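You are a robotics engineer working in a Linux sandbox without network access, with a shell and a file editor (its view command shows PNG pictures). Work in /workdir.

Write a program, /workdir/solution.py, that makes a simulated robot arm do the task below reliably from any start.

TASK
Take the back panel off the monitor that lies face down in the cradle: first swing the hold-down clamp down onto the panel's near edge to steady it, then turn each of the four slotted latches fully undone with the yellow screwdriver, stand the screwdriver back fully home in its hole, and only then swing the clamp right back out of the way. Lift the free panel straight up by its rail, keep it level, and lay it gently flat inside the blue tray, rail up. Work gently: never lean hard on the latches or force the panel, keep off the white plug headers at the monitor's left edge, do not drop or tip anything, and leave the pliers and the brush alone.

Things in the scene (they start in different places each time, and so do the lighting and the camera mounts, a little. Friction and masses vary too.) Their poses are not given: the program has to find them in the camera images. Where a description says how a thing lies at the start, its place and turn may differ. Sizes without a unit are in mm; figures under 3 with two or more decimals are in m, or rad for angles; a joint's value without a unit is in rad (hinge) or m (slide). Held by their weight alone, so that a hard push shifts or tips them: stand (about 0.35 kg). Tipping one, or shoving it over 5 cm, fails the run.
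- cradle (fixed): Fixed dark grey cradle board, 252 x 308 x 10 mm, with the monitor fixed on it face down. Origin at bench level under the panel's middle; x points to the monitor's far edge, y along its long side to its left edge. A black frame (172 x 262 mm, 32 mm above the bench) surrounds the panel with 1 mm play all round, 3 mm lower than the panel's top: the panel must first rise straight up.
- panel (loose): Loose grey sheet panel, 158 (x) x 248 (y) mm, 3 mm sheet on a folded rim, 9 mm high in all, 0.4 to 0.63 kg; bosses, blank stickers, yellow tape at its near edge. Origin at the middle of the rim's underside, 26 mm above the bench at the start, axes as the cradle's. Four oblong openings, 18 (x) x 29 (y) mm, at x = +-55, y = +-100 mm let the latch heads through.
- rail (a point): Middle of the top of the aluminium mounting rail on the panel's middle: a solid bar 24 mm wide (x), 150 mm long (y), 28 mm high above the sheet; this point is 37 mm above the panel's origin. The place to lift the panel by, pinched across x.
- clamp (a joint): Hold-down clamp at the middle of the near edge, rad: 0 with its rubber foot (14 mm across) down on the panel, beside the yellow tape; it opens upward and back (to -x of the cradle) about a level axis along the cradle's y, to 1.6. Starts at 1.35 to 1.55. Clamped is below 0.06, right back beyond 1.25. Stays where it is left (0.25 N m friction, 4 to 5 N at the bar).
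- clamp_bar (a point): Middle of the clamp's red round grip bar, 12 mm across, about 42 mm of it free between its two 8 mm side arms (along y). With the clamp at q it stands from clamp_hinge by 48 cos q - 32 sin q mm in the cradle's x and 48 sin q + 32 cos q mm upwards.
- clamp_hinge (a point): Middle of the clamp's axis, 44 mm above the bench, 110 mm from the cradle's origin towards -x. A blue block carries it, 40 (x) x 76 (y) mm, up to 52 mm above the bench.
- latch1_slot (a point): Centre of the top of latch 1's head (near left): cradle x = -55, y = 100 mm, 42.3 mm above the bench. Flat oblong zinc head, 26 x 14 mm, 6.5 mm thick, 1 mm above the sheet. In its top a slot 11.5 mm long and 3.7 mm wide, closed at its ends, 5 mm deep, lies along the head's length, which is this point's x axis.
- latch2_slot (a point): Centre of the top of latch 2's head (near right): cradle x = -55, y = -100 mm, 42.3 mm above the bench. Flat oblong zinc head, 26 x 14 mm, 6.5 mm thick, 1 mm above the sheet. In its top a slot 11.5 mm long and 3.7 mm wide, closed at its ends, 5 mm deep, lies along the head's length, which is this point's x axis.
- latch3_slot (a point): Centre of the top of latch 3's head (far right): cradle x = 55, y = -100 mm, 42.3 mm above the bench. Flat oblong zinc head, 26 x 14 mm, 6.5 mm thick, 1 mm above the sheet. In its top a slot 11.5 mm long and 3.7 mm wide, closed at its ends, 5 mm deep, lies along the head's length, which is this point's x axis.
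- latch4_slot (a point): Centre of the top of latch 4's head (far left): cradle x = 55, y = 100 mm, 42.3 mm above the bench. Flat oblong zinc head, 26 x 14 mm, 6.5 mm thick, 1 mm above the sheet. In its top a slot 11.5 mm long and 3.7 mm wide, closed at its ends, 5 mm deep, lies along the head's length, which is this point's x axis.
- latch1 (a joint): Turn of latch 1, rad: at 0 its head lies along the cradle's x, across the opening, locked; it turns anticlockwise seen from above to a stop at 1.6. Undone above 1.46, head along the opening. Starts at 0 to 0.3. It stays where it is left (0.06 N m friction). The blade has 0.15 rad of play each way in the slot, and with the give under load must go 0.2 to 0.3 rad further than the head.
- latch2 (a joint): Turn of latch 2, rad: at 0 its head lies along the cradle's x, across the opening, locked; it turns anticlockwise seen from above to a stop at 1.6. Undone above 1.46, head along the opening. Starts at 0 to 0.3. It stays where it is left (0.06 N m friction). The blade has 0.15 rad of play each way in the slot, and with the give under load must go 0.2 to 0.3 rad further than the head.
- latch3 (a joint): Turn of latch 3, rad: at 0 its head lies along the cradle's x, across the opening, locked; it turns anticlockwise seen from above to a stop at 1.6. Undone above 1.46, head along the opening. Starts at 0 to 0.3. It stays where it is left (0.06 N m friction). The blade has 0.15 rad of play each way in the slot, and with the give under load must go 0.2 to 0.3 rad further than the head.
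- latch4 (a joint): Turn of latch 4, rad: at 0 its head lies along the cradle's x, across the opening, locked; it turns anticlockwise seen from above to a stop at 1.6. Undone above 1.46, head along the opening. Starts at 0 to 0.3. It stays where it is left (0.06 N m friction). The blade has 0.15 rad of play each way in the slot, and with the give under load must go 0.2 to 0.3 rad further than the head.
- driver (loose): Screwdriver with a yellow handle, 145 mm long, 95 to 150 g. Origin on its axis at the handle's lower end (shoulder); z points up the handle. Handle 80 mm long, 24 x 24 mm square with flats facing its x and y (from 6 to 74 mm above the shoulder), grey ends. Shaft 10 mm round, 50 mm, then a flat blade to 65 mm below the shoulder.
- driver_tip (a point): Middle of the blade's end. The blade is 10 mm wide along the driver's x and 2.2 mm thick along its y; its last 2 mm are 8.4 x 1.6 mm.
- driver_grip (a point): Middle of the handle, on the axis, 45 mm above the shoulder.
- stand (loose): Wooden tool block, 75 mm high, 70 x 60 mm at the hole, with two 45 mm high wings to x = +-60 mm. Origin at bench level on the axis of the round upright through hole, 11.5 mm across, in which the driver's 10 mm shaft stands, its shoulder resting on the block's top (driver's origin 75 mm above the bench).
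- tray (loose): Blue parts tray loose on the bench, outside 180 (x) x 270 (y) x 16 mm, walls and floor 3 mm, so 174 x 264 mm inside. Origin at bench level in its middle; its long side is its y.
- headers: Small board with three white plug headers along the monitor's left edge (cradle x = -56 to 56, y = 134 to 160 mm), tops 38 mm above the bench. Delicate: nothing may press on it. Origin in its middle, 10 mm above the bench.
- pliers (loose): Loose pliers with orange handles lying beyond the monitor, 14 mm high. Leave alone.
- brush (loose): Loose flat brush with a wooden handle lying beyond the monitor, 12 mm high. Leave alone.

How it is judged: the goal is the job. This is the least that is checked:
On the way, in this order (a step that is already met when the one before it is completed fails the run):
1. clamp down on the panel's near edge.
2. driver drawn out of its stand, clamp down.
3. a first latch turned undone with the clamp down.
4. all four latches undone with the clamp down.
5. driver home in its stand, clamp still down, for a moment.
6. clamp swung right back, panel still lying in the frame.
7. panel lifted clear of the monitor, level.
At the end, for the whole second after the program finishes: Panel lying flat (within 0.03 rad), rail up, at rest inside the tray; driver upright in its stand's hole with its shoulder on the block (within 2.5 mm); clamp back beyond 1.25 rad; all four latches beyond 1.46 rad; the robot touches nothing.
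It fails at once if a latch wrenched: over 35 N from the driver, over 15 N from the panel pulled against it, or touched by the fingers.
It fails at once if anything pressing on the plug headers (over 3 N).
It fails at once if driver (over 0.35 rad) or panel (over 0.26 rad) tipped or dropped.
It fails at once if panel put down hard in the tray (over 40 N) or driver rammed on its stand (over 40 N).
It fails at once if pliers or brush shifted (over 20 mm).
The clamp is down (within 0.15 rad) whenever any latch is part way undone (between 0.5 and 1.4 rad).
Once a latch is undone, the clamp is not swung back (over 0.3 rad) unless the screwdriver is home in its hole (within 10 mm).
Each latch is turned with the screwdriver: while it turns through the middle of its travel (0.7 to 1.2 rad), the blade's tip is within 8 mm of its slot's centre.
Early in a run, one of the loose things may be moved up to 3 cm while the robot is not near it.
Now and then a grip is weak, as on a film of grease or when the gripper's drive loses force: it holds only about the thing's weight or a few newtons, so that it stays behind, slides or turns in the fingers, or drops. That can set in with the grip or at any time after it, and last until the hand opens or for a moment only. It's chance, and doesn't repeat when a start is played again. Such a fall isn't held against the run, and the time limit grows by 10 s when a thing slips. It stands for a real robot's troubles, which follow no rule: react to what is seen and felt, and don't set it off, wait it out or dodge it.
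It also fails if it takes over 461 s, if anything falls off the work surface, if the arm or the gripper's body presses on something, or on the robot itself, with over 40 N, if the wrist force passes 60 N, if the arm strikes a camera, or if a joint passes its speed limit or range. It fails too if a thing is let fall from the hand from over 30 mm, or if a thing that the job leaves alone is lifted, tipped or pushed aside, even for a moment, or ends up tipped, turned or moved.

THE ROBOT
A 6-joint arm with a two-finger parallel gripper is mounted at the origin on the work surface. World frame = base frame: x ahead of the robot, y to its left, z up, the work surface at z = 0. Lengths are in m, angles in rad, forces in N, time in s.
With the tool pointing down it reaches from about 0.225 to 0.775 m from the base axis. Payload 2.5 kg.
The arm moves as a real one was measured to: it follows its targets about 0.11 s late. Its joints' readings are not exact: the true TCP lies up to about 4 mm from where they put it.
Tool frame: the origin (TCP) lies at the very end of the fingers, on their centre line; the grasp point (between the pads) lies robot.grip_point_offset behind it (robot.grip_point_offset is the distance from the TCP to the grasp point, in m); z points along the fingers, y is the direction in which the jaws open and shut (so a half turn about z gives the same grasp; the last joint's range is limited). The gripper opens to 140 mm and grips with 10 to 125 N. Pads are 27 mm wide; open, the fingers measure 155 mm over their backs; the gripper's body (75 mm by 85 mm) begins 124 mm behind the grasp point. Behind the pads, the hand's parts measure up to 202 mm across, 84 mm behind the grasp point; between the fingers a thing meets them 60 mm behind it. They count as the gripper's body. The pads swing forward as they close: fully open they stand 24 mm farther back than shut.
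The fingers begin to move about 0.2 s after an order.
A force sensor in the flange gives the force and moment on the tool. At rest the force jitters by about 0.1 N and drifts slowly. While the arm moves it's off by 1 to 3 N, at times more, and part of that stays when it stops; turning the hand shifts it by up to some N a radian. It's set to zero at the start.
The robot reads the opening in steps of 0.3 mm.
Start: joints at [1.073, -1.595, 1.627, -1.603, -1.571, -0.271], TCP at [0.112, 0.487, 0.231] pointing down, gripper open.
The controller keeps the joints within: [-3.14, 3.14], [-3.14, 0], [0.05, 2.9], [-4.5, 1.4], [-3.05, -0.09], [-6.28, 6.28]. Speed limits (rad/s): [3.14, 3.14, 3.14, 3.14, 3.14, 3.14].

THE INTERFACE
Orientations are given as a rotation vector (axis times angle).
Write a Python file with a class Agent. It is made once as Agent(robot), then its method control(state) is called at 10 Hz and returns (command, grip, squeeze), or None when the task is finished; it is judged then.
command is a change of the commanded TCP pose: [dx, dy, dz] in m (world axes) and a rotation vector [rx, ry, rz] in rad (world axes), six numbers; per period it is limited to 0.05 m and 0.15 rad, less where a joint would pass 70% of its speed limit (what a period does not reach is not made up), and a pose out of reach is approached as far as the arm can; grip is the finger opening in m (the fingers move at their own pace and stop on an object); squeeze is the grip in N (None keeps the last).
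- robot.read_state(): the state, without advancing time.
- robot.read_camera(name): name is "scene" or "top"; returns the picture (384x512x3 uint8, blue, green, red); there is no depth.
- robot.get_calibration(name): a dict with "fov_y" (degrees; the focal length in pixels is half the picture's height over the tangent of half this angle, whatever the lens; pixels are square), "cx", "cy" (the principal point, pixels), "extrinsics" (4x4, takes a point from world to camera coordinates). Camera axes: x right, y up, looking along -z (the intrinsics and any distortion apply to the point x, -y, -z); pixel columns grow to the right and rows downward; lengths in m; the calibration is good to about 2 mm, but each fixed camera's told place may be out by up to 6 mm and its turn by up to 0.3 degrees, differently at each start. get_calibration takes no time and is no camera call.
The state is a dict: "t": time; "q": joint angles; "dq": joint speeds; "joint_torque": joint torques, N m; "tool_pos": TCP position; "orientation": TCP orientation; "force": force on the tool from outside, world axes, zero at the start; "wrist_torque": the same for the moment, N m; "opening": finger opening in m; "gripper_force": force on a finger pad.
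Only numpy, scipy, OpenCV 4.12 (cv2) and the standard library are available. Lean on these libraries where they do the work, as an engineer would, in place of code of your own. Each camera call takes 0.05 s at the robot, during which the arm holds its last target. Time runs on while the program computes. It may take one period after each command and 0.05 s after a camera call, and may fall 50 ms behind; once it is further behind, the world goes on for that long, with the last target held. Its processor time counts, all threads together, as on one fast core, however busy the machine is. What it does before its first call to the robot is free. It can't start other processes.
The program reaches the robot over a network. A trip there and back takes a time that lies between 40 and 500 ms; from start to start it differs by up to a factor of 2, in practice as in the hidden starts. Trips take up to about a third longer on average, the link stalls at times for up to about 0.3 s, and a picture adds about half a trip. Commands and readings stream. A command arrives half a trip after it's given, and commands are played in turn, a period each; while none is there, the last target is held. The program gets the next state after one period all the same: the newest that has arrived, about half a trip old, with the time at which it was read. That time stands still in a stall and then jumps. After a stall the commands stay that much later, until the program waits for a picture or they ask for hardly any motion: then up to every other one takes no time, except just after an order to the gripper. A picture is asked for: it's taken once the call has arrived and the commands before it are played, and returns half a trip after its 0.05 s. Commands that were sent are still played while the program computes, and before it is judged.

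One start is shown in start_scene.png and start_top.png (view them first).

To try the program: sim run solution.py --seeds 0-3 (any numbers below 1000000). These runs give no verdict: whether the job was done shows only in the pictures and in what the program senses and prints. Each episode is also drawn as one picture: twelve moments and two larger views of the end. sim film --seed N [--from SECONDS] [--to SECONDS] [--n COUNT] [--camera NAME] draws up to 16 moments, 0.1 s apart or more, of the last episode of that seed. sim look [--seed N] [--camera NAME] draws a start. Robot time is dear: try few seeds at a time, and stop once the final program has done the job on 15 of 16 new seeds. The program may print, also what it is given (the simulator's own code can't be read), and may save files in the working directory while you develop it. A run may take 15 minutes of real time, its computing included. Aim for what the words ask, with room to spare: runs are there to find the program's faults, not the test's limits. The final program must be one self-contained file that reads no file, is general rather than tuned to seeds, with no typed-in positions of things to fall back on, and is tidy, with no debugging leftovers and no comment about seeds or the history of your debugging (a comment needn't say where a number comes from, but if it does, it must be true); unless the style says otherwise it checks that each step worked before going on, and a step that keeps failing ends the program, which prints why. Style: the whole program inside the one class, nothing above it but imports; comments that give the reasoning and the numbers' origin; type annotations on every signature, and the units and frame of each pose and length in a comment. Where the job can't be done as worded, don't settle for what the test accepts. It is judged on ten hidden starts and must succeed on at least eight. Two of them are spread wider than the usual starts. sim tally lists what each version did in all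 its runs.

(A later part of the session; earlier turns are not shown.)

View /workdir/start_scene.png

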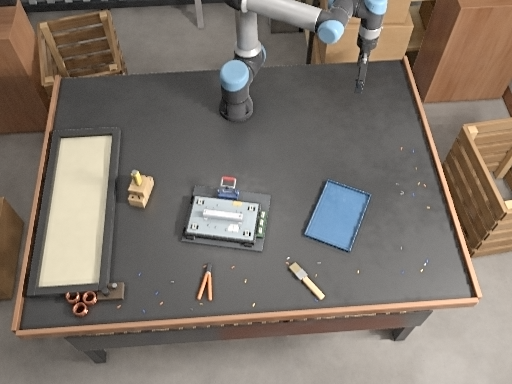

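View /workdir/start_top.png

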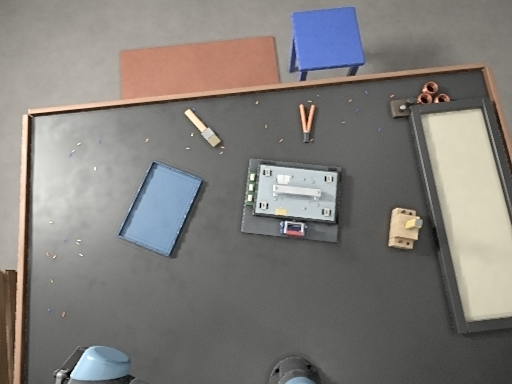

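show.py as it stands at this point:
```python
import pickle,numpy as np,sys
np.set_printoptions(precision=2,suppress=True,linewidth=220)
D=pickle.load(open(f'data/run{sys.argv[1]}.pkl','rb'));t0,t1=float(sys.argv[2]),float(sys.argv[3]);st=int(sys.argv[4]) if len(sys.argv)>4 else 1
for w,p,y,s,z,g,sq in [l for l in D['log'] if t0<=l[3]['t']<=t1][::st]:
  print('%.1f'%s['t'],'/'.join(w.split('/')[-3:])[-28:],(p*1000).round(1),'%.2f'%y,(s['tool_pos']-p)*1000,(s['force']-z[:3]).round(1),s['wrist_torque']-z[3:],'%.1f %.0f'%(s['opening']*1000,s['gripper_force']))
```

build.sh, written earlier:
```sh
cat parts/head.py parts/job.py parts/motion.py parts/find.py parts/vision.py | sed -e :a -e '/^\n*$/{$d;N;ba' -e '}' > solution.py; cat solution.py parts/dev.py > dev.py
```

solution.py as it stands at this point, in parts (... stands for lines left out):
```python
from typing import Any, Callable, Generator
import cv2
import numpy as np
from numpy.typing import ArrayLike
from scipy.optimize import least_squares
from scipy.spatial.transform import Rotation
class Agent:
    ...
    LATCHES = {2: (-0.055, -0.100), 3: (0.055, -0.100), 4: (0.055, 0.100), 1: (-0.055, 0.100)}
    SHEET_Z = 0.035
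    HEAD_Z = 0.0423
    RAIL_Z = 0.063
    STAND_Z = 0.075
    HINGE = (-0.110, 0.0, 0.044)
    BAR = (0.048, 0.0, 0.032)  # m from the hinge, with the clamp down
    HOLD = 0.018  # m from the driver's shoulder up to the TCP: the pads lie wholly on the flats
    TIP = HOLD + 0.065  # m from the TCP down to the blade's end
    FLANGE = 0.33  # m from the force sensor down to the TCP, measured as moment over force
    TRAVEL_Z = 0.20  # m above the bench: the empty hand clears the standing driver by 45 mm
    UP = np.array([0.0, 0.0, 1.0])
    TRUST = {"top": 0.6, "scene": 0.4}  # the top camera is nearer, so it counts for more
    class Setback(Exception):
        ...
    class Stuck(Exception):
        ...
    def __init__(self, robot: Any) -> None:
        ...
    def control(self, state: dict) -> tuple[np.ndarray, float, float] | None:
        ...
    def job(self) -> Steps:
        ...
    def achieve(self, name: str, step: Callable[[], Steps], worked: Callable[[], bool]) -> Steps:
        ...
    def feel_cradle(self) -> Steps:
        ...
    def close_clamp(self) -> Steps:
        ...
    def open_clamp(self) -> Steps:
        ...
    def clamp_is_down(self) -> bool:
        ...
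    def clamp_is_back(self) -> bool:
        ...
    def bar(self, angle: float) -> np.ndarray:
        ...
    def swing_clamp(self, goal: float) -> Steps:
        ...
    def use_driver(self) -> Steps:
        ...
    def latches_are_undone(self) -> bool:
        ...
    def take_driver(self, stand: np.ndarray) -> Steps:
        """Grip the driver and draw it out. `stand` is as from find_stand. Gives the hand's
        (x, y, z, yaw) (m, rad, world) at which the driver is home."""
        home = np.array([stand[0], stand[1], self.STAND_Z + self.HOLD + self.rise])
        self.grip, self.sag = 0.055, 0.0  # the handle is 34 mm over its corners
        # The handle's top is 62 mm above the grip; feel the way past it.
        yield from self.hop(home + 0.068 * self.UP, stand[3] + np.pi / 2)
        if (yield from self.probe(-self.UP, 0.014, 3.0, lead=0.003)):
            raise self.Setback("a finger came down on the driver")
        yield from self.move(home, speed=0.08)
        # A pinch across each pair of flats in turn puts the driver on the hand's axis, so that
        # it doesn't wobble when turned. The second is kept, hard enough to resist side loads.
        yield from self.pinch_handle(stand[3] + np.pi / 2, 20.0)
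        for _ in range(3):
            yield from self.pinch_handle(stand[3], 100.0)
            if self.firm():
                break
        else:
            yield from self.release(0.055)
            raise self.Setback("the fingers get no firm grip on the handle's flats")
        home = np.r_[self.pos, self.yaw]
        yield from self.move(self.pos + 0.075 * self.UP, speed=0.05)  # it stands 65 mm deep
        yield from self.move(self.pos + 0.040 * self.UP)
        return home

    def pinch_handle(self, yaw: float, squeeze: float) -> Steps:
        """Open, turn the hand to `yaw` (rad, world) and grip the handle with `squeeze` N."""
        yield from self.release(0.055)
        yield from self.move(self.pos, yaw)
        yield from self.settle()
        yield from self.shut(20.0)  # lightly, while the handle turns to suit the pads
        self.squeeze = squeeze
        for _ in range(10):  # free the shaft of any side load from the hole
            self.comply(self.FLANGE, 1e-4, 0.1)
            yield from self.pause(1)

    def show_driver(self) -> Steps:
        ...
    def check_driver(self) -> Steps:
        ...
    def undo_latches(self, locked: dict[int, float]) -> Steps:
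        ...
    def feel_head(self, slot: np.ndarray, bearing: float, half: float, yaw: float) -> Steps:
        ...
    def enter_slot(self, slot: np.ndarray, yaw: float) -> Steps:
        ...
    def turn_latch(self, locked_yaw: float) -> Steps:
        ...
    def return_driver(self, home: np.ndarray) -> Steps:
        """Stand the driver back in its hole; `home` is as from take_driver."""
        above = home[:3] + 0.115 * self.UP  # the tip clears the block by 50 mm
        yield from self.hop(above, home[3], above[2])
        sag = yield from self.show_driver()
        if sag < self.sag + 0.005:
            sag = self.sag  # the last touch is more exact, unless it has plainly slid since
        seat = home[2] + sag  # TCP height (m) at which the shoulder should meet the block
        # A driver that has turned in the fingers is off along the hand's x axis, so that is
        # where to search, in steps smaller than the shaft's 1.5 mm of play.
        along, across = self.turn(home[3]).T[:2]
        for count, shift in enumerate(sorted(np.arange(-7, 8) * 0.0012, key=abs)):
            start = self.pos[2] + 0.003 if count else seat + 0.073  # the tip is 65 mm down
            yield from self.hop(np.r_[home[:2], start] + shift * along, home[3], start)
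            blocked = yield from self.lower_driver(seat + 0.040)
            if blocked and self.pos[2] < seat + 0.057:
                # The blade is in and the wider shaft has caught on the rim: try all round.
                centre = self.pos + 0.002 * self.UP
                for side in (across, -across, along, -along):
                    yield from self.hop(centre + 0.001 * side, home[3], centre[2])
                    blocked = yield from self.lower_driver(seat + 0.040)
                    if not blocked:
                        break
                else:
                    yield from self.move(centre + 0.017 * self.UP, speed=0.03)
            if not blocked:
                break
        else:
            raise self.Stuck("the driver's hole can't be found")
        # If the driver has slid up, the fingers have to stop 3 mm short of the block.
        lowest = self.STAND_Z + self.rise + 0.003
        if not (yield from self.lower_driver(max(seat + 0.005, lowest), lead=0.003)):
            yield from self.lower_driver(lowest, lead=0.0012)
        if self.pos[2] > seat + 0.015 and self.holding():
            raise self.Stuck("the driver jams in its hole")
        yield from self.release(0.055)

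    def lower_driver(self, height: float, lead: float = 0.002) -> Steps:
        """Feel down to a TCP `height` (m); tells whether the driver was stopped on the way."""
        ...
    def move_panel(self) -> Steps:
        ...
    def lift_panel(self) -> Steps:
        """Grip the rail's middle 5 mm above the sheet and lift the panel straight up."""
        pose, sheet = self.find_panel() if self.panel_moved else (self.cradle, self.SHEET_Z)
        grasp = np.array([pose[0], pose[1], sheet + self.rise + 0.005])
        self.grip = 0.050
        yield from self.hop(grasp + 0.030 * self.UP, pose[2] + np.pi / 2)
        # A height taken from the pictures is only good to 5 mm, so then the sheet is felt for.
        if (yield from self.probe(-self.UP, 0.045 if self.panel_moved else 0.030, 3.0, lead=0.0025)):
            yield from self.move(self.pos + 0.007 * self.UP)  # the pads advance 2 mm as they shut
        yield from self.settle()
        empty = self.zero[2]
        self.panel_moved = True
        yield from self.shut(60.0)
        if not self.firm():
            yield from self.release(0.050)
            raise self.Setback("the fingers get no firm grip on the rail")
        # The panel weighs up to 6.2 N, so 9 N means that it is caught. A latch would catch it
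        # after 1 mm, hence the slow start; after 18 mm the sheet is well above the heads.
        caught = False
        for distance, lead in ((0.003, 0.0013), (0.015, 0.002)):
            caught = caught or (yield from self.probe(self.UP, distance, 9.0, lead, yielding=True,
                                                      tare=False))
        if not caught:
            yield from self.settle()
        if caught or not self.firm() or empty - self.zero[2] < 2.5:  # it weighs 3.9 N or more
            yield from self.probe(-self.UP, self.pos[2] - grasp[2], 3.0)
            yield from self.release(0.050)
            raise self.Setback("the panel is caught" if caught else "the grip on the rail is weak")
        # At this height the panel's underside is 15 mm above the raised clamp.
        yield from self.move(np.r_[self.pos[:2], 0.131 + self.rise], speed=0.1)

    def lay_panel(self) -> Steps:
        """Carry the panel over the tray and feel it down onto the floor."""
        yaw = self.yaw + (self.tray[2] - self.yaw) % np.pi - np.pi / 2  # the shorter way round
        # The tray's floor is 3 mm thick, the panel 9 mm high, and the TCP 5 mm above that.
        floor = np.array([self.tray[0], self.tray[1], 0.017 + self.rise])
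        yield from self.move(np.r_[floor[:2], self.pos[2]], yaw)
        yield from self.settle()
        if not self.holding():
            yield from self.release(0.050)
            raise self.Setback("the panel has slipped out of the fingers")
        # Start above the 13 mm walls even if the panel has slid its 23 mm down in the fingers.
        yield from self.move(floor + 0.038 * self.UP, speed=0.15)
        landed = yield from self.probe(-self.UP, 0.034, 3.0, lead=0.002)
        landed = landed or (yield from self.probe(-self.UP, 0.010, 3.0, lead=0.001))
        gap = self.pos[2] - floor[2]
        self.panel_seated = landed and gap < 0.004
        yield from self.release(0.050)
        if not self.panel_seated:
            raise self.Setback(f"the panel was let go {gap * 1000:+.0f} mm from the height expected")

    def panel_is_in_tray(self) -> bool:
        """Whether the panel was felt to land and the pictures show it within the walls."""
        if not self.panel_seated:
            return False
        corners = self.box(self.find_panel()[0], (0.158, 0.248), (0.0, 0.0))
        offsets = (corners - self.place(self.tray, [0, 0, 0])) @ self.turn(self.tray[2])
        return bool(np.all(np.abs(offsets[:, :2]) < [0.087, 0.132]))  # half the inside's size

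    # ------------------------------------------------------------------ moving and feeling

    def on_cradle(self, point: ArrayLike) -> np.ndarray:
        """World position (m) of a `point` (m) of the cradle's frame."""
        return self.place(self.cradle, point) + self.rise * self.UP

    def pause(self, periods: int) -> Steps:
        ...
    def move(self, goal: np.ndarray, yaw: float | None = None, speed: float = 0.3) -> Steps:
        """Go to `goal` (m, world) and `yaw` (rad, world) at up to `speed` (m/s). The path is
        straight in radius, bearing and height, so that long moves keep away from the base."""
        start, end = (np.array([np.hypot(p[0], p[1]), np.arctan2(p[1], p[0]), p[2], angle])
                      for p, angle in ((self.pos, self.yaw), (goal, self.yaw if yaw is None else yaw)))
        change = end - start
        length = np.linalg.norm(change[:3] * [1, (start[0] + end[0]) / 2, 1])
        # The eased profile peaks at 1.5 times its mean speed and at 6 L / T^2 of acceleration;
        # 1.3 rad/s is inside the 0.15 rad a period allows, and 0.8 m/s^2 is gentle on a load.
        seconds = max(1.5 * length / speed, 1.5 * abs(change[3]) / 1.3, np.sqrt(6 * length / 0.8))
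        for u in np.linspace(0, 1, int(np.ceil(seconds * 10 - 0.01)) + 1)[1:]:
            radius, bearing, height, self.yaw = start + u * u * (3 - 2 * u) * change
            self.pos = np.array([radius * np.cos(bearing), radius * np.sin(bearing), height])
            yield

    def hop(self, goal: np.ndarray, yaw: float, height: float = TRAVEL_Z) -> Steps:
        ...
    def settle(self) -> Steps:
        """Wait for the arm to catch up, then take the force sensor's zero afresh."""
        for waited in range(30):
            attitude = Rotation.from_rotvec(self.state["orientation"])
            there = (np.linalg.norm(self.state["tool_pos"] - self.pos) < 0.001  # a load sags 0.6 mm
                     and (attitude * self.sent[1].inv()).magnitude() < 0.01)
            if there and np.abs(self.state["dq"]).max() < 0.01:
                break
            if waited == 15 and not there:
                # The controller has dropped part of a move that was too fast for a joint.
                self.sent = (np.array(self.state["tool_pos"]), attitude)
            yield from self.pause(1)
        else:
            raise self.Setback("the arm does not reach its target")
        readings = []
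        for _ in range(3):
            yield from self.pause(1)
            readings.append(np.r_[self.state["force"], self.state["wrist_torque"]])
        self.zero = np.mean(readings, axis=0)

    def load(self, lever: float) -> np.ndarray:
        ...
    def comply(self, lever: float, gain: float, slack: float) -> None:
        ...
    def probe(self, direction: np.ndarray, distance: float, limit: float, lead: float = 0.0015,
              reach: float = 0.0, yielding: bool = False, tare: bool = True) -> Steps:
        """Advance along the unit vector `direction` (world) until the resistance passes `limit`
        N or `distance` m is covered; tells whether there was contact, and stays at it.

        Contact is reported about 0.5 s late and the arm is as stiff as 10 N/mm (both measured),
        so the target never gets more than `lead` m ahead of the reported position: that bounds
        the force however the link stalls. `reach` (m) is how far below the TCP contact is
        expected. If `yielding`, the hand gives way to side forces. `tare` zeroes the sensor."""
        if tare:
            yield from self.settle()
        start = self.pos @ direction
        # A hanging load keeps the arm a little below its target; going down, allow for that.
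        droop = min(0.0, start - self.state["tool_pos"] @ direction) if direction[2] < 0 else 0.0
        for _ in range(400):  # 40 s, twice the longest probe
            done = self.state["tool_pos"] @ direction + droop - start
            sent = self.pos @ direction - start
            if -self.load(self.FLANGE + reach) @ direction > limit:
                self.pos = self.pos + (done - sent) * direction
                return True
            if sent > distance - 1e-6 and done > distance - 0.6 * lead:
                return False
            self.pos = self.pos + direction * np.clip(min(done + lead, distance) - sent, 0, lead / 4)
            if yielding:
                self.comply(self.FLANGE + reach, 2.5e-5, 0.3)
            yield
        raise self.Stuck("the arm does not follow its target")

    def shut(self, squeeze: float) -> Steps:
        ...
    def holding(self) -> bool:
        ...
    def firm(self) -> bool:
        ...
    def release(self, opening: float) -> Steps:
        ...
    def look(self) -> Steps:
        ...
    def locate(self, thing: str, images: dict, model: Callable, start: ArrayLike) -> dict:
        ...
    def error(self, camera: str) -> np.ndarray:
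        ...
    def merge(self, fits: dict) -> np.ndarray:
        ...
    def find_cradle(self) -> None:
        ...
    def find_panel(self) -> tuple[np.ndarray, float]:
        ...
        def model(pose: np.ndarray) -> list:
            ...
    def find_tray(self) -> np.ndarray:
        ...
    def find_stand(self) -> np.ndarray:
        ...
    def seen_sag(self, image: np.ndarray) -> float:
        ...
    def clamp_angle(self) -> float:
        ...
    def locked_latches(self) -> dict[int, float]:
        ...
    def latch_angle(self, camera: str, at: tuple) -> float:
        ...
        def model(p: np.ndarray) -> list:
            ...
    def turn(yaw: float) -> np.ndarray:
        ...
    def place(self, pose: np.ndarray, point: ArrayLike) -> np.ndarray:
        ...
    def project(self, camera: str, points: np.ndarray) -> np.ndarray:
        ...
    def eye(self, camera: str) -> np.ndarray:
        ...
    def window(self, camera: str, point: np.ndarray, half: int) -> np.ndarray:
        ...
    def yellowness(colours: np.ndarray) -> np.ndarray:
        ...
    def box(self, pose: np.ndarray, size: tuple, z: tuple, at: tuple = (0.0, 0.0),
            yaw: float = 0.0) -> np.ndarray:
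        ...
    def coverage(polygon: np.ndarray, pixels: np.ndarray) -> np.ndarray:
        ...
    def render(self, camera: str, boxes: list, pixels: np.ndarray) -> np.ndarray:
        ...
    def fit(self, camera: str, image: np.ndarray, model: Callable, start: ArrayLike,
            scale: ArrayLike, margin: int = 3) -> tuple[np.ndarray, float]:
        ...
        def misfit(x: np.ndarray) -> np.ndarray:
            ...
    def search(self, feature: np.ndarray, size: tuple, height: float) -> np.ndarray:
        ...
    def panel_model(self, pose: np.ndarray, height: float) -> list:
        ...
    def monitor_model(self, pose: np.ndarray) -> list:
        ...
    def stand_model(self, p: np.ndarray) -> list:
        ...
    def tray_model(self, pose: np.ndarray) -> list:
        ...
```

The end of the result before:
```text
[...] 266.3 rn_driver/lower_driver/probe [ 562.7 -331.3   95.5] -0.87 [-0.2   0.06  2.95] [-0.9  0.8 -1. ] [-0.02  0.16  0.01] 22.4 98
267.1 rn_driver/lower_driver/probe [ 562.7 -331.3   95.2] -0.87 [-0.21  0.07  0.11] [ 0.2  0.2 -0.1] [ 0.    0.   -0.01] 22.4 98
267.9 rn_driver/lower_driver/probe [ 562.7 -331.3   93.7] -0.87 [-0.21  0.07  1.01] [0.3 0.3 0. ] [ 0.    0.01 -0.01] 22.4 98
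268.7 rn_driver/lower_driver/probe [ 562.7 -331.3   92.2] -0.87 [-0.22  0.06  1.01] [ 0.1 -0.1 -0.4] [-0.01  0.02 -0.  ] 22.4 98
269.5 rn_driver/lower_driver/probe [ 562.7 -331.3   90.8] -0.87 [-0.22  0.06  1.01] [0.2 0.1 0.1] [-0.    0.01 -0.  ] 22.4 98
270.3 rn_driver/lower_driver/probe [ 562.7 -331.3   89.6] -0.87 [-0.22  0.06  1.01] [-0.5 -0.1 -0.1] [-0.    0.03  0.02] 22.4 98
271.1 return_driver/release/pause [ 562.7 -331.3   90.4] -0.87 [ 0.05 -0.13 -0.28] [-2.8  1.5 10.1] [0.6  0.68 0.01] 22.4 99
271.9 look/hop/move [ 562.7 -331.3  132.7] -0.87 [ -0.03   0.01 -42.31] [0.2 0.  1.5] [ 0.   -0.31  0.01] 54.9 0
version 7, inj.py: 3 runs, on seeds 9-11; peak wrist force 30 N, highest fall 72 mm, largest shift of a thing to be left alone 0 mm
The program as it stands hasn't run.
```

```bash
cd /workdir; python3 show.py 1247 352 364 3; python3 show.py 1247 383.5 386 2;  python3 show.py 7883 269.5 272 2
```

```text
352.0 lift_panel/lift_panel/probe [ 582.3 -114.1   57.2] 1.11 [-0.04  0.03  2.5 ] [ 0.2  0.  -0.7] [-0.01  0.   -0.  ] 49.8 0
352.3 lift_panel/lift_panel/probe [ 582.3 -114.1   56.1] 1.11 [-0.03  0.02  2.5 ] [ 0.2  0.2 -0.6] [-0.  0. -0.] 49.8 0
352.6 lift_panel/lift_panel/probe [ 582.3 -114.1   54.8] 1.11 [-0.04  0.02  2.5 ] [ 0.2  0.5 -1. ] [-0.01 -0.    0.  ] 49.8 0
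352.9 lift_panel/lift_panel/probe [ 582.3 -114.1   54. ] 1.11 [-0.02  0.02  2.5 ] [ 0.4 -0.  -0.5] [-0.01  0.    0.  ] 49.8 0
353.2 lift_panel/lift_panel/probe [ 582.3 -114.1   52.5] 1.11 [-0.04  0.02  2.5 ] [ 0.1 -0.  -1. ] [-0.    0.01  0.  ] 49.8 0
353.5 lift_panel/lift_panel/probe [ 582.3 -114.1   51.8] 1.11 [-0.02  0.02  2.5 ] [-0.  -0.3 -0.2] [-0.  0.  0.] 49.8 0
353.8 lift_panel/lift_panel/probe [ 582.3 -114.1   50.4] 1.11 [-0.03  0.02  2.5 ] [-0.9  0.2 -0.8] [-0.01  0.    0.  ] 49.8 0
354.1 lift_panel/lift_panel/probe [ 582.3 -114.1   49.5] 1.11 [-0.04  0.02  2.5 ] [-0.3  0.5 -0.8] [-0.01  0.01  0.  ] 49.8 0
354.4 lift_panel/lift_panel/probe [ 582.3 -114.1   48.2] 1.11 [-0.04  0.02  2.5 ] [-0.1  0.6 -0.9] [-0.  0. -0.] 49.8 0
354.7 lift_panel/lift_panel/probe [ 582.3 -114.1   47.2] 1.11 [-0.03  0.02  2.5 ] [ 0.5  0.8 -0.1] [ 0.  0. -0.] 49.8 0
355.0 lift_panel/lift_panel/probe [ 582.3 -114.1   46.1] 1.11 [-0.03  0.02  2.5 ] [ 0.3  0.2 -0.4] [-0.01  0.01 -0.01] 49.8 0
355.3 lift_panel/lift_panel/probe [ 582.3 -114.1   44.9] 1.11 [-0.04  0.03  2.5 ] [ 0.1 -0.  -0.6] [-0.    0.01  0.  ] 49.8 0
355.6 lift_panel/lift_panel/probe [ 582.3 -114.1   44. ] 1.11 [-0.03  0.02  2.5 ] [ 0.  -0.1  0.4] [-0. -0. -0.] 49.8 0
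355.9 lift_panel/lift_panel/probe [ 582.3 -114.1   42.7] 1.11 [-0.04  0.02  2.5 ] [ 0.1 -0.1 -0.1] [0.01 0.   0.01] 49.8 0
356.2 lift_panel/lift_panel/probe [ 582.3 -114.1   41.8] 1.11 [-0.03  0.02  2.5 ] [ 0.1 -0.5 -0.5] [-0.01  0.    0.  ] 49.8 0
356.5 lift_panel/lift_panel/probe [ 582.3 -114.1   40.5] 1.11 [-0.04  0.02  2.5 ] [ 0.2 -0.3 -0.8] [-0.01  0.01  0.  ] 49.8 0
356.8 lift_panel/lift_panel/probe [ 582.3 -114.1   39.5] 1.11 [-0.04  0.02  2.5 ] [ 0.6  0.2 -0.7] [-0. -0. -0.] 49.8 0
357.1 lift_panel/lift_panel/probe [ 582.3 -114.1   38.4] 1.11 [-0.04  0.02  2.5 ] [0.6 0.1 0.1] [-0.  0. -0.] 49.8 0
357.4 lift_panel/lift_panel/probe [ 582.3 -114.1   37.2] 1.11 [-0.04  0.02  2.5 ] [0.4 0.1 0.1] [-0.   -0.   -0.01] 49.8 0
357.7 lift_panel/settle/pause [ 582.3 -114.1   37.2] 1.11 [-0.03  0.02  1.48] [ 0.6 -0.  -0.4] [ 0.    0.01 -0.01] 49.8 0
358.0 lift_panel/settle/pause [ 582.3 -114.1   37.2] 1.11 [-0.04  0.01  0.28] [ 0.3 -0.5 -0.6] [ 0.    0.01 -0.  ] 49.8 0
358.3 lift_panel/lift_panel/shut [ 582.3 -114.1   37.2] 1.11 [-0.04  0.02 -0.01] [-0.3  0.  -0.1] [-0.   -0.01 -0.  ] 49.8 0
358.6 lift_panel/lift_panel/shut [ 582.3 -114.1   37.2] 1.11 [-0.03  0.02 -0.01] [0.  0.2 0. ] [ 0. -0.  0.] 49.8 0
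358.9 lift_panel/lift_panel/shut [ 582.3 -114.1   37.2] 1.11 [-0.03  0.02 -0.01] [-0.   0.1  0.2] [-0.01 -0.01 -0.01] 47.8 0
359.2 lift_panel/lift_panel/shut [ 582.3 -114.1   37.2] 1.11 [-0.03  0.02 -0.01] [-0.   0.3 -0.1] [-0.01 -0.   -0.01] 34.9 0
359.5 lift_panel/shut/pause [ 582.3 -114.1   37.2] 1.11 [ 0.11 -0.07  0.09] [-5.   1.8 13.6] [0.73 1.77 0.06] 23.4 16
359.8 lift_panel/shut/pause [ 582.3 -114.1   37.2] 1.11 [ 0.2  -0.12  0.38] [-0.3  0.7  4.4] [0.01 0.25 0.04] 21.4 60
360.1 lift_panel/shut/pause [ 582.3 -114.1   37.2] 1.11 [ 0.2  -0.12  0.38] [0.1 0.4 4.5] [0.01 0.25 0.04] 21.4 60
360.4 lift_panel/lift_panel/probe [ 582.3 -114.1   38.2] 1.11 [ 0.24 -0.13 -0.6 ] [-0.   0.8  4.5] [0.01 0.26 0.05] 21.4 60
360.7 lift_panel/lift_panel/probe [ 582.3 -114.1   38.9] 1.11 [ 0.27 -0.13 -1.3 ] [-0.5  0.4  3.8] [0.01 0.25 0.05] 21.4 60
361.0 lift_panel/lift_panel/probe [ 582.3 -114.1   39. ] 1.11 [-0.18  0.07 -1.3 ] [ 0.3  0.3 -4.7] [-0.09 -0.    0.  ] 21.4 59
361.3 lift_panel/lift_panel/probe [ 582.3 -114.1   39.7] 1.11 [-0.33  0.15 -1.3 ] [ 0.5  0.  -5. ] [-0.04  0.02 -0.  ] 21.4 59
361.6 lift_panel/lift_panel/probe [ 582.3 -114.1   39.9] 1.11 [-0.34  0.15 -1.3 ] [ 0.9  0.3 -5. ] [-0.03  0.02 -0.  ] 21.4 59
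361.9 lift_panel/lift_panel/probe [ 582.3 -114.1   40.2] 1.11 [-0.34  0.15 -1.11] [ 0.7  0.5 -4.9] [-0.03  0.02 -0.  ] 21.4 59
362.2 lift_panel/lift_panel/probe [ 582.3 -114.1   40.2] 1.11 [-0.34  0.15 -0.79] [ 0.8  0.5 -4.9] [-0.03  0.02 -0.02] 21.4 59
362.5 lift_panel/lift_panel/probe [ 582.3 -114.1   41.7] 1.11 [-0.34  0.15 -1.98] [ 0.1  0.5 -5.2] [-0.04  0.    0.01] 21.4 59
362.8 lift_panel/lift_panel/probe [ 582.3 -114.1   41.8] 1.11 [-0.34  0.15 -2.  ] [ 0.3  0.7 -4.9] [-0.03  0.01 -0.01] 21.4 59
363.1 lift_panel/lift_panel/probe [ 582.3 -114.1   42.9] 1.11 [-0.34  0.14 -2.  ] [ 0.   0.6 -5.5] [-0.04  0.02 -0.02] 21.4 59
363.4 lift_panel/lift_panel/probe [ 582.3 -114.1   43.4] 1.11 [-0.34  0.14 -2.  ] [ 0.5  0.6 -5.4] [-0.04  0.02 -0.01] 21.4 59
363.7 lift_panel/lift_panel/probe [ 582.3 -114.1   44.1] 1.11 [-0.35  0.16 -2.  ] [ 0.3  0.8 -5.1] [-0.04  0.01 -0.01] 21.4 59
383.5 lay_panel/lay_panel/probe [421.  288.9  28.1] 0.70 [-0.35 -0.08  1.66] [-0.2  0.3 -0.2] [-0.    0.01  0.01] 21.4 59
383.7 lay_panel/lay_panel/probe [421.  288.9  27.4] 0.70 [-0.35 -0.09  1.66] [-0.1  0.3 -0.2] [-0.    0.01  0.01] 21.4 59
383.9 lay_panel/lay_panel/probe [421.  288.9  26.9] 0.70 [-0.31 -0.09  1.66] [0.2 0.7 1.2] [-0.09  0.07 -0.01] 21.4 59
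384.1 lay_panel/release/pause [421.  288.9  28.4] 0.70 [-0.22 -0.08 -0.34] [-0.6  0.7  3.1] [-0.29  0.18 -0.03] 21.4 59
384.3 lay_panel/release/pause [421.  288.9  28.4] 0.70 [ 0.09 -0.01 -0.5 ] [-2.3  0.1 11.1] [-0.61  0.72 -0.03] 21.4 60
384.5 lay_panel/release/pause [421.  288.9  28.4] 0.70 [ 0.43  0.1  -0.62] [-4.  -0.9 18. ] [-0.82  1.12 -0.05] 21.4 61
384.7 lay_panel/release/pause [421.  288.9  28.4] 0.70 [ 0.5   0.12 -0.47] [0.9 0.8 5.8] [-0.26 -0.29 -0.02] 21.4 60
384.9 look/hop/move [421.  288.9  31.8] 0.70 [-0.01  0.03 -3.44] [-0.4 -0.   3.5] [-0. -0. -0.] 48.8 0
385.1 look/hop/move [421.  288.9  55.8] 0.70 [ -0.04   0.02 -27.42] [-0.4 -0.3  3.6] [ 0.01 -0.    0.  ] 49.8 0
385.3 look/hop/move [421.  288.9  95.3] 0.70 [ -0.04   0.02 -66.93] [-0.6 -0.2  3.4] [ 0.01 -0.01 -0.  ] 49.8 0
385.5 look/hop/move [421.  288.9 141.5] 0.70 [  -0.14   -0.02 -111.88] [-0.4 -0.3  3.5] [0. 0. 0.] 49.8 0
385.7 look/hop/move [421.  288.9 185.4] 0.70 [  -0.17   -0.03 -140.06] [-0.2  0.3  3.2] [-0.01 -0.    0.01] 49.8 0
385.9 look/hop/move [421.  288.9 218.3] 0.70 [   0.08    0.06 -138.78] [-1.2  0.2  3.3] [ 0.01 -0.01  0.02] 49.8 0
269.5 move_panel/lift_panel/shut [551.7 -64.   37.2] 2.02 [-0.02  0.01  0.  ] [-0.2  0.   0.1] [0.   0.01 0.01] 47.1 0
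269.7 move_panel/lift_panel/shut [551.7 -64.   37.2] 2.02 [-0.03  0.01 -0.01] [0.2 0.1 0.1] [-0.    0.   -0.01] 39.0 0
269.9 move_panel/lift_panel/shut [551.7 -64.   37.2] 2.02 [-0.03  0.01 -0.01] [ 0. -0.  0.] [-0.    0.    0.01] 30.8 0
270.1 move_panel/lift_panel/shut [551.7 -64.   37.2] 2.02 [0.13 0.04 0.09] [-4.6  1.  12.4] [0.07 1.68 0.07] 23.4 16
270.3 lift_panel/shut/pause [551.7 -64.   37.2] 2.02 [ 0.27 -0.07  0.37] [-0.2  0.3  4.4] [ 0.08  0.12 -0.01] 21.4 60
270.5 lift_panel/shut/pause [551.7 -64.   37.2] 2.02 [ 0.27 -0.07  0.37] [-0.6  0.4  4.6] [ 0.09  0.12 -0.01] 21.4 60
270.7 lift_panel/shut/pause [551.7 -64.   37.2] 2.02 [ 0.27 -0.07  0.37] [-0.2  0.7  4.4] [ 0.08  0.12 -0.02] 21.4 60
270.9 move_panel/lift_panel/probe [551.7 -64.   37.6] 2.02 [ 0.27 -0.07  0.05] [-0.4  0.7  4.7] [ 0.09  0.11 -0.01] 21.4 60
271.1 move_panel/lift_panel/probe [551.7 -64.   38.2] 2.02 [ 0.27 -0.07 -0.6 ] [0.  0.8 4.8] [ 0.08  0.12 -0.02] 21.4 60
271.3 move_panel/lift_panel/probe [551.7 -64.   38.9] 2.02 [ 0.27 -0.08 -1.26] [-0.5  0.6  4.6] [ 0.08  0.11 -0.02] 21.4 60
271.5 move_panel/lift_panel/probe [551.7 -64.   39. ] 2.02 [ 0.02 -0.03 -1.3 ] [ 0.7 -0.1 -1.7] [-0.18 -0.28  0.02] 21.4 59
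271.7 move_panel/lift_panel/probe [551.7 -64.   39.3] 2.02 [-0.28 -0.01 -1.3 ] [ 0.4 -0.4 -4.5] [-0.44 -0.24  0.09] 21.4 59
271.9 move_panel/lift_panel/probe [551.7 -64.1  39.8] 2.02 [-0.28  0.04 -1.3 ] [ 0.6 -0.5 -4.6] [-0.45 -0.25  0.09] 21.4 59
```

```bash
cd /workdir; python3 - <<'E'
def rep(a,b):
    global j
    assert j.count(a)==1,a
    j=j.replace(a,b)
j=open('parts/motion.py').read()
a=j.index("        for _ in range(400):");b=j.index("    def shut(")
j=j[:a]+'''        farthest, idle = -np.inf, 0
        while True:
            done = self.state["tool_pos"] @ direction + droop - start
            sent = self.pos @ direction - start
            farthest, idle = (done, 0) if done > farthest + 1e-4 else (farthest, idle + 1)
            stalled = idle > 25  # no headway for 2.5 s, far longer than the link's delays
            if sent > distance - 1e-6 and (stalled or done > distance - 0.6 * lead):
                return False
            if stalled or -self.load(self.FLANGE + reach) @ direction > limit:
                self.pos = self.pos + (done - sent) * direction
                return True
            step = np.clip(min(done + lead, distance) - sent, 0, lead / 4)
            self.pos = self.pos + step * direction
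            if yielding:
                self.comply(self.FLANGE + reach, 2.5e-5, 0.3)
            yield

'''+j[b:]
rep('''            if sent > distance - 1e-6 and (stalled or done > distance - 0.6 * lead):
                return False
            if stalled or -self.load(self.FLANGE + reach) @ direction > limit:
                self.pos = self.pos + (done - sent) * direction
                return True
''','''            all_sent = sent > distance - 1e-6
            if -self.load(self.FLANGE + reach) @ direction > limit or (stalled and not all_sent):
                self.pos = self.pos + (done - sent) * direction
                return True
            if all_sent and (stalled or done > distance - 0.6 * lead):
                return False
''')
rep('''        start, end = (np.array([np.hypot(p[0], p[1]), np.arctan2(p[1], p[0]), p[2], angle])
                      for p, angle in ((self.pos, self.yaw), (goal, self.yaw if yaw is None else yaw)))
''','''        yaw = self.yaw if yaw is None else yaw
        start, end = (np.array([np.hypot(p[0], p[1]), np.arctan2(p[1], p[0]), p[2], angle])
                      for p, angle in ((self.pos, self.yaw), (goal, yaw)))
''')
rep('''            there = (np.linalg.norm(self.state["tool_pos"] - self.pos) < 0.001  # a load sags 0.6 mm
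''','''            there = (np.linalg.norm(self.state["tool_pos"] - self.pos) < 0.001  # allows for droop
''')
open('parts/motion.py','w').write(j)
j=open('parts/job.py').read()
rep('''            if self.firm():
                break
''','''            if self.firm():
                break
            print(f"Weak grip on the driver at {self.state['t']:.0f} s.")
''')
rep('''        seat = home[2] + sag ''','''        if abs(sag) > 0.002:
            print(f"The driver seems to have slid {sag * 1000:.0f} mm in the fingers.")
        seat = home[2] + sag ''')
a=j.index("        if not (yield from self.lower_driver(max(seat + 0.005");b=j.index("        yield from self.release(0.055)\n\n    def lower_driver")
j=j[:a]+'''        yield from self.lower_driver(max(seat + 0.005, lowest), lead=0.003)
        for _ in range(3):  # rubbing in the hole can pass for the shoulder's landing
            yield from self.lower_driver(lowest, lead=0.0012)
            if self.pos[2] < max(seat, lowest) + 0.008:
                break
        else:
            raise self.Stuck("the driver jams in its hole")
'''+j[b:]
rep('''        # A height taken from the pictures is only good to 5 mm, so then the sheet is felt for.
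        if (yield from self.probe(-self.UP, 0.045 if self.panel_moved else 0.030, 3.0, lead=0.0025)):
            yield from self.move(self.pos + 0.007 * self.UP)  # the pads advance 2 mm as they shut
''','''        touched = yield from self.probe(-self.UP, 0.030, 3.0, lead=0.0025)
        if self.panel_moved and not touched:
            # A height taken from the pictures is only good to 5 mm, so feel for the sheet.
            touched = yield from self.probe(-self.UP, 0.015, 3.0, lead=0.0013)
        if touched:
            yield from self.move(self.pos + 0.007 * self.UP)  # the pads advance 2 mm as they shut
''')
rep('''        gap = self.pos[2] - floor[2]
        self.panel_seated = landed and gap < 0.004
        yield from self.release(0.050)
        if not self.panel_seated:
            raise self.Setback(f"the panel was let go {gap * 1000:+.0f} mm from the height expected")
''','''        self.panel_seated = landed and self.pos[2] < floor[2] + 0.004
        yield from self.release(0.050)
''')
a=j.index("    def panel_is_in_tray")
j=j[:a]+'''    def panel_is_in_tray(self) -> bool:
        """Whether the pictures show the panel within the tray's walls."""
        corners = self.box(self.find_panel()[0], (0.158, 0.248), (0.0, 0.0))
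        offsets = (corners - self.place(self.tray, [0, 0, 0])) @ self.turn(self.tray[2])
        # Unless it was felt to reach the floor, an edge may be lying on a wall, so then it has
        # to be clear by more than the 3 mm the pictures were seen to err.
        inside = np.array([0.174, 0.264]) / 2 - (0.0 if self.panel_seated else 0.0035)
        return bool(np.all(np.abs(offsets[:, :2]) < inside))

'''
open('parts/job.py','w').write(j)
E
sh build.sh; awk 'length>100' solution.py; wc solution.py; sed -n 75,400p solution.py
```

```text
  886  6548 51016 solution.py
            return None
        except (self.Setback, self.Stuck) as why:
            print(f"Stopped at {state['t']:.0f} s: {why}")
            return None
        attitude = Rotation.from_euler("xz", [np.pi, self.yaw])
        command = np.r_[self.pos - self.sent[0], (attitude * self.sent[1].inv()).as_rotvec()]
        self.sent = (self.pos.copy(), attitude)
        return command, self.grip, self.squeeze

    # ------------------------------------------------------------------ the job

    def job(self) -> Steps:
        """The whole task, in order."""
        yield from self.look()
        yield from self.achieve("closing the clamp", self.close_clamp, self.clamp_is_down)
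        yield from self.achieve("undoing the latches", self.use_driver, self.latches_are_undone)
        yield from self.achieve("opening the clamp", self.open_clamp, self.clamp_is_back)
        self.tray = self.find_tray()  # found this late because it may be moved early in the run
        yield from self.achieve("moving the panel", self.move_panel, self.panel_is_in_tray)
        print(f"Done at {self.state['t']:.0f} s.")

    def achieve(self, name: str, step: Callable[[], Steps], worked: Callable[[], bool]) -> Steps:
        """Do `step`, then look whether it `worked`; try up to four times."""
        for _ in range(4):
            reason = "the pictures show it unfinished"
            try:
                yield from step()
            except self.Setback as why:
                reason = str(why)
            yield from self.look()
            if worked():
                return
            print(f"Setback at {self.state['t']:.0f} s in {name}: {reason}")
        raise self.Stuck(f"{name} keeps failing: {reason}")

    # ------------------------------------------------------------------ cradle and clamp

    def feel_cradle(self) -> Steps:
        """Correct the cradle's pose by touching the rail's top, end and side, fingers shut."""
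        x_axis, y_axis = self.turn(self.cradle[2]).T[:2]
        self.grip = 0.0
        # The pads' 27 mm width lies across the 24 mm rail, so the first touch can't miss it.
        yield from self.hop(self.on_cradle([0, -0.045, self.RAIL_Z + 0.007]), self.cradle[2])
        if not (yield from self.probe(-self.UP, 0.016, 2.5)):
            raise self.Setback("the rail is not where the cameras saw it")
        self.rise = self.pos[2] - self.RAIL_Z
        for axis, half, yaw in ((y_axis, 0.075, 0.0), (x_axis, 0.012, np.pi / 2)):
            # The shut fingers are 15 mm thick. By 5 N the panel has slid its 1 mm up to the
            # fixed frame and the fingers have given 0.5 mm (measured).
            contact = self.on_cradle([0, 0, self.RAIL_Z - 0.008]) - (half + 0.0075 - 0.0015) * axis
            start = contact - 0.014 * axis  # more than the cameras and the arm err together
            yield from self.hop(start + 0.010 * self.UP, self.cradle[2] + yaw, start[2] + 0.016)
            if (yield from self.probe(-self.UP, 0.010, 4.0, lead=0.003)):
                raise self.Setback("there is no room beside the rail")
            if not (yield from self.probe(axis, 0.028, 5.0, lead=0.0018)):
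                raise self.Setback("the rail's side was not felt")
            self.cradle[:2] += axis[:2] * ((self.pos - contact) @ axis)
            yield from self.move(self.pos - 0.004 * axis)
        yield from self.move(self.pos + 0.050 * self.UP)  # clear of the rail before opening

    def close_clamp(self) -> Steps:
        """Find the cradle and swing the clamp down."""
        self.find_cradle()
        yield from self.feel_cradle()
        yield from self.swing_clamp(-0.15)  # past the panel: the swing ends by touch

    def open_clamp(self) -> Steps:
        """Swing the clamp back to midway between "right back" (1.25) and its stop (1.6)."""
        yield from self.swing_clamp(1.43)

    def clamp_is_down(self) -> bool:
        """Whether the pictures show the clamp on the panel."""
        return self.clamp_angle() < 0.06

    def clamp_is_back(self) -> bool:
        """Whether the pictures show the clamp right back, with 0.07 rad for their error."""
        return self.clamp_angle() > 1.32

    def bar(self, angle: float) -> np.ndarray:
        """The grip bar's middle (m, cradle frame) with the clamp at `angle` rad."""
        return self.HINGE + Rotation.from_euler("y", -angle).apply(self.BAR)

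    def swing_clamp(self, goal: float) -> Steps:
        """Pinch the clamp's bar and lead it along its arc to `goal` rad, or onto the panel."""
        angle = self.clamp_angle()
        below = 0.012 * self.UP  # the fingertips reach 6 mm past the 12 mm bar
        self.grip = 0.028  # wider, and a finger would meet the clamp's crosspiece
        yield from self.hop(self.on_cradle(self.bar(angle)) + 0.008 * self.UP,
                            self.cradle[2] + np.pi / 2)
        if (yield from self.probe(-self.UP, 0.020, 4.0, lead=0.003)):
            raise self.Setback("a finger came down on the clamp")
        yield from self.shut(10.0)  # the least squeeze, as the bar has to turn between the pads
        if not 0.008 < self.state["opening"] < 0.018:
            yield from self.release(0.028)
            raise self.Setback("the clamp's bar is not between the fingers")
        sign, hinge = np.sign(goal - angle), self.on_cradle(self.HINGE)
        rolled, give, drag = 0.0, 0.0, 0.0  # m upward, m outward, N along the arc
        while sign * (goal - angle) > 0:
            # Rad per period: slow at the top, where the pads' friction works against the swing,
            # and 1 mm/s at the bar where the foot is about to land.
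            landing = sign < 0 and angle < 0.07
            step = np.interp(angle, [0.07, 0.25, 1.0, 1.3], [0.004, 0.03, 0.03, 0.015])
            angle += sign * (0.002 if landing else step)
            if angle > 0.9:
                rolled += 0.006 * step  # let the bar, 6 mm in radius, roll on the driving pad
            arm = self.on_cradle(self.bar(angle)) - hinge
            outward = arm / np.linalg.norm(arm)
            force = self.state["force"] - self.zero[:3]
            # Give way along the radius; at 0.02 mm per N and period this was seen to oscillate.
            give = np.clip(give + 7e-6 * (force @ outward), -0.003, 0.003)
            self.pos = hinge + arm + give * outward + rolled * self.UP - below
            resistance = -sign * force @ np.cross(outward, self.turn(self.cradle[2])[:, 1])
            if not landing:
                drag += 0.3 * (resistance - drag)
            if resistance > 25.0 or (landing and resistance > drag + 4.0):
                self.pos = np.array(self.state["tool_pos"])
                break
            yield
        yield from self.pause(3)
        yield from self.release(0.028)

    # ------------------------------------------------------------------ driver and latches

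    def use_driver(self) -> Steps:
        """Fetch the driver, undo the latches that still need it, and stand it back."""
        locked = self.locked_latches()
        home = yield from self.take_driver(self.find_stand())
        try:
            yield from self.check_driver()
            yield from self.undo_latches(locked)
        except self.Setback:
            # Whatever went wrong, the stand squares the driver up for a fresh grip.
            if self.state["opening"] > 0.012:
                yield from self.return_driver(home)
            raise
        yield from self.return_driver(home)

    def latches_are_undone(self) -> bool:
        """Whether the pictures show all the latches undone and the driver in its stand."""
        self.find_stand()  # ends the job if the driver is not in it
        return not self.locked_latches()

    def take_driver(self, stand: np.ndarray) -> Steps:
        """Grip the driver and draw it out. `stand` is as from find_stand. Gives the hand's
        (x, y, z, yaw) (m, rad, world) at which the driver is home."""
        home = np.array([stand[0], stand[1], self.STAND_Z + self.HOLD + self.rise])
        self.grip, self.sag = 0.055, 0.0  # the handle is 34 mm over its corners
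        # The handle's top is 62 mm above the grip; feel the way past it.
        yield from self.hop(home + 0.068 * self.UP, stand[3] + np.pi / 2)
        if (yield from self.probe(-self.UP, 0.014, 3.0, lead=0.003)):
            raise self.Setback("a finger came down on the driver")
        yield from self.move(home, speed=0.08)
        # A pinch across each pair of flats in turn puts the driver on the hand's axis, so that
        # it doesn't wobble when turned. The second is kept, hard enough to resist side loads.
        yield from self.pinch_handle(stand[3] + np.pi / 2, 20.0)
        for _ in range(3):
            yield from self.pinch_handle(stand[3], 100.0)
            if self.firm():
                break
            print(f"Weak grip on the driver at {self.state['t']:.0f} s.")
        else:
            yield from self.release(0.055)
            raise self.Setback("the fingers get no firm grip on the handle's flats")
        home = np.r_[self.pos, self.yaw]
        yield from self.move(self.pos + 0.075 * self.UP, speed=0.05)  # it stands 65 mm deep
        yield from self.move(self.pos + 0.040 * self.UP)
        return home

    def pinch_handle(self, yaw: float, squeeze: float) -> Steps:
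        """Open, turn the hand to `yaw` (rad, world) and grip the handle with `squeeze` N."""
        yield from self.release(0.055)
        yield from self.move(self.pos, yaw)
        yield from self.settle()
        yield from self.shut(20.0)  # lightly, while the handle turns to suit the pads
        self.squeeze = squeeze
        for _ in range(10):  # free the shaft of any side load from the hole
            self.comply(self.FLANGE, 1e-4, 0.1)
            yield from self.pause(1)

    def show_driver(self) -> Steps:
        """Show the held driver to the scene camera; gives how far (m) it has slid down."""
        towards = self.eye("scene") - self.pos
        yield from self.move(self.pos, np.arctan2(towards[1], towards[0]))
        yield from self.settle()
        if self.state["opening"] < 0.012:
            raise self.Setback("the driver has slipped out of the fingers")
        return self.seen_sag(self.robot.read_camera("scene").astype(np.float32))

    def check_driver(self) -> Steps:
        """As show_driver, but only a driver that is fit to work with passes."""
        sag = yield from self.show_driver()
        if not self.firm():
            raise self.Setback("the grip on the driver has gone weak")
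        if sag > 0.020:  # beyond this, little of the pads is left on the handle
            raise self.Setback("the driver has slid in the fingers")
        return sag

    def undo_latches(self, locked: dict[int, float]) -> Steps:
        """Undo the `locked` latches: number and present angle (rad, cradle frame)."""
        bias = np.zeros(3)  # m, world: where slots are felt, less where they are expected
        blade = 0.0  # rad from the blade's width to the hand's x axis
        for number, angle in locked.items():
            expected = self.on_cradle([*self.LATCHES[number], self.HEAD_Z + self.TIP])
            heading = self.cradle[2] + angle
            # 60 mm up, the blade clears the rail even after sliding 35 mm.
            yield from self.hop(expected + bias + 0.060 * self.UP, heading, expected[2] + 0.060)
            sag = yield from self.check_driver()
            # Feel the head's height, with the blade askew so that it bridges the slot. The
            # search starts 10 mm high, as the picture's sag can be 7 mm out.
            start = max(sag, self.sag) + 0.010
            yield from self.move(expected + bias + start * self.UP, heading + np.pi / 4, 0.15)
            if not (yield from self.probe(-self.UP, start - self.sag + 0.006, 2.2)):
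                raise self.Setback(f"the blade did not meet the head of latch {number}")
            self.sag = self.pos[2] - expected[2]
            slot = self.pos.copy()
            # Straight in; failing that, after feeling the head's sides; then at other angles.
            for attempt, twist in enumerate((0.0, 0.0, 0.1, -0.1)):
                if attempt == 1:
                    slot, width = yield from self.feel_head(slot, heading + np.pi / 2, 0.007,
                                                            heading + blade)
                    if width > 0.020:  # 14 mm of head and 10 mm of blade, not 2.2: it is crosswise
                        blade = -np.pi / 2 - blade
                    slot, _ = yield from self.feel_head(slot, heading, 0.013, heading + blade)
                if (yield from self.enter_slot(slot, heading + blade + twist)):
                    break
            else:
                raise self.Setback(f"the blade would not enter latch {number}")
            yield from self.turn_latch(self.cradle[2] + blade)
            bias[:2] = slot[:2] - expected[:2]

    def feel_head(self, slot: np.ndarray, bearing: float, half: float, yaw: float) -> Steps:
        """Touch a latch head, `half` m from middle to side, from both sides along `bearing`
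        (rad, world) with the hand at `yaw`. `slot` is the TCP position (m, world) with the
        blade on the head's middle; gives it corrected, and the distance (m) between touches."""
        axis = self.turn(bearing)[:, 0]
        edges = []
        for sign in (1, -1):
            start = slot + sign * (half + 0.008) * axis  # half the blade and 3 mm to spare
            yield from self.hop(start + 0.001 * self.UP, yaw, slot[2] + 0.004)
            if (yield from self.probe(-self.UP, 0.005, 2.2, lead=0.002)):
                raise self.Setback("the blade came down on something beside the latch")
            if not (yield from self.probe(-sign * axis, 0.010, 0.7, lead=0.0012, reach=self.TIP)):
                raise self.Setback("the latch's side was not felt")
            edges.append((self.pos - slot) @ axis)
            yield from self.move(self.pos + sign * 0.002 * axis)
        return slot + np.mean(edges) * axis, edges[0] - edges[1]

    def enter_slot(self, slot: np.ndarray, yaw: float) -> Steps:
        """Lower the blade at `slot` (as in feel_head) and `yaw`; tells whether it went in."""
        yield from self.hop(slot + 0.0015 * self.UP, yaw, slot[2] + 0.002)
        yield from self.probe(-self.UP, 0.008, 2.2, lead=0.0012, reach=self.TIP, yielding=True)
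        if slot[2] - self.pos[2] < 0.0037:  # the slot is 5 mm deep; the blade's step stops at 2
            return False
        yield from self.move(self.pos + 0.0007 * self.UP)  # off the bottom: no lean on the latch
        return True

    def turn_latch(self, locked_yaw: float) -> Steps:
        """Turn the engaged latch to its stop and take the blade out. `locked_yaw` (rad, world)
        is the hand's yaw at which the blade lies along the cradle's x."""
        yield from self.settle()
        # The stop was felt with the blade at 1.96 rad. Turning takes 0.06 N m, so 0.2 N m or
        # 15 N sideways means that the stop has come early or the blade has jammed.
        while self.yaw - locked_yaw < 2.0:
            self.yaw += 0.05 if self.yaw - locked_yaw < 1.7 else 0.02
            self.comply(self.FLANGE + self.TIP, 2.5e-5, 0.5)
            if (self.zero[5] - self.state["wrist_torque"][2] > 0.2
                    or np.linalg.norm(self.load(self.FLANGE + self.TIP)[:2]) > 15.0):
                break
            yield
        yield from self.move(self.pos, self.yaw - 0.25)  # back into the play, to unload the blade
        yield from self.move(self.pos + 0.008 * self.UP, speed=0.02)

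    def return_driver(self, home: np.ndarray) -> Steps:
        """Stand the driver back in its hole; `home` is as from take_driver."""
        above = home[:3] + 0.115 * self.UP  # the tip clears the block by 50 mm
        yield from self.hop(above, home[3], above[2])
        sag = yield from self.show_driver()
        if sag < self.sag + 0.005:
            sag = self.sag  # the last touch is more exact, unless it has plainly slid since
        if abs(sag) > 0.002:
            print(f"The driver seems to have slid {sag * 1000:.0f} mm in the fingers.")
        seat = home[2] + sag  # TCP height (m) at which the shoulder should meet the block
        # A driver that has turned in the fingers is off along the hand's x axis, so that is
        # where to search, in steps smaller than the shaft's 1.5 mm of play.
        along, across = self.turn(home[3]).T[:2]
        for count, shift in enumerate(sorted(np.arange(-7, 8) * 0.0012, key=abs)):
            start = self.pos[2] + 0.003 if count else seat + 0.073  # the tip is 65 mm down
            yield from self.hop(np.r_[home[:2], start] + shift * along, home[3], start)
            blocked = yield from self.lower_driver(seat + 0.040)
            if blocked and self.pos[2] < seat + 0.057:
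                # The blade is in and the wider shaft has caught on the rim: try all round.
                centre = self.pos + 0.002 * self.UP
                for side in (across, -across, along, -along):
                    yield from self.hop(centre + 0.001 * side, home[3], centre[2])
                    blocked = yield from self.lower_driver(seat + 0.040)
                    if not blocked:
                        break
                else:
                    yield from self.move(centre + 0.017 * self.UP, speed=0.03)
            if not blocked:
                break
        else:
            raise self.Stuck("the driver's hole can't be found")
        # If the driver has slid up, the fingers have to stop 3 mm short of the block.
        lowest = self.STAND_Z + self.rise + 0.003
        yield from self.lower_driver(max(seat + 0.005, lowest), lead=0.003)
        for _ in range(3):  # rubbing in the hole can pass for the shoulder's landing
            yield from self.lower_driver(lowest, lead=0.0012)
            if self.pos[2] < max(seat, lowest) + 0.008:
                break
        else:
            raise self.Stuck("the driver jams in its hole")
        yield from self.release(0.055)

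    def lower_driver(self, height: float, lead: float = 0.002) -> Steps:
        """Feel down to a TCP `height` (m); tells whether the driver was stopped on the way."""
        return (yield from self.probe(-self.UP, self.pos[2] - height, 2.5, lead, self.TIP, True))

    # ------------------------------------------------------------------ panel

    def move_panel(self) -> Steps:
        """Take the panel from wherever it lies to the tray."""
        self.panel_seated = False
        yield from self.lift_panel()
        yield from self.lay_panel()
```

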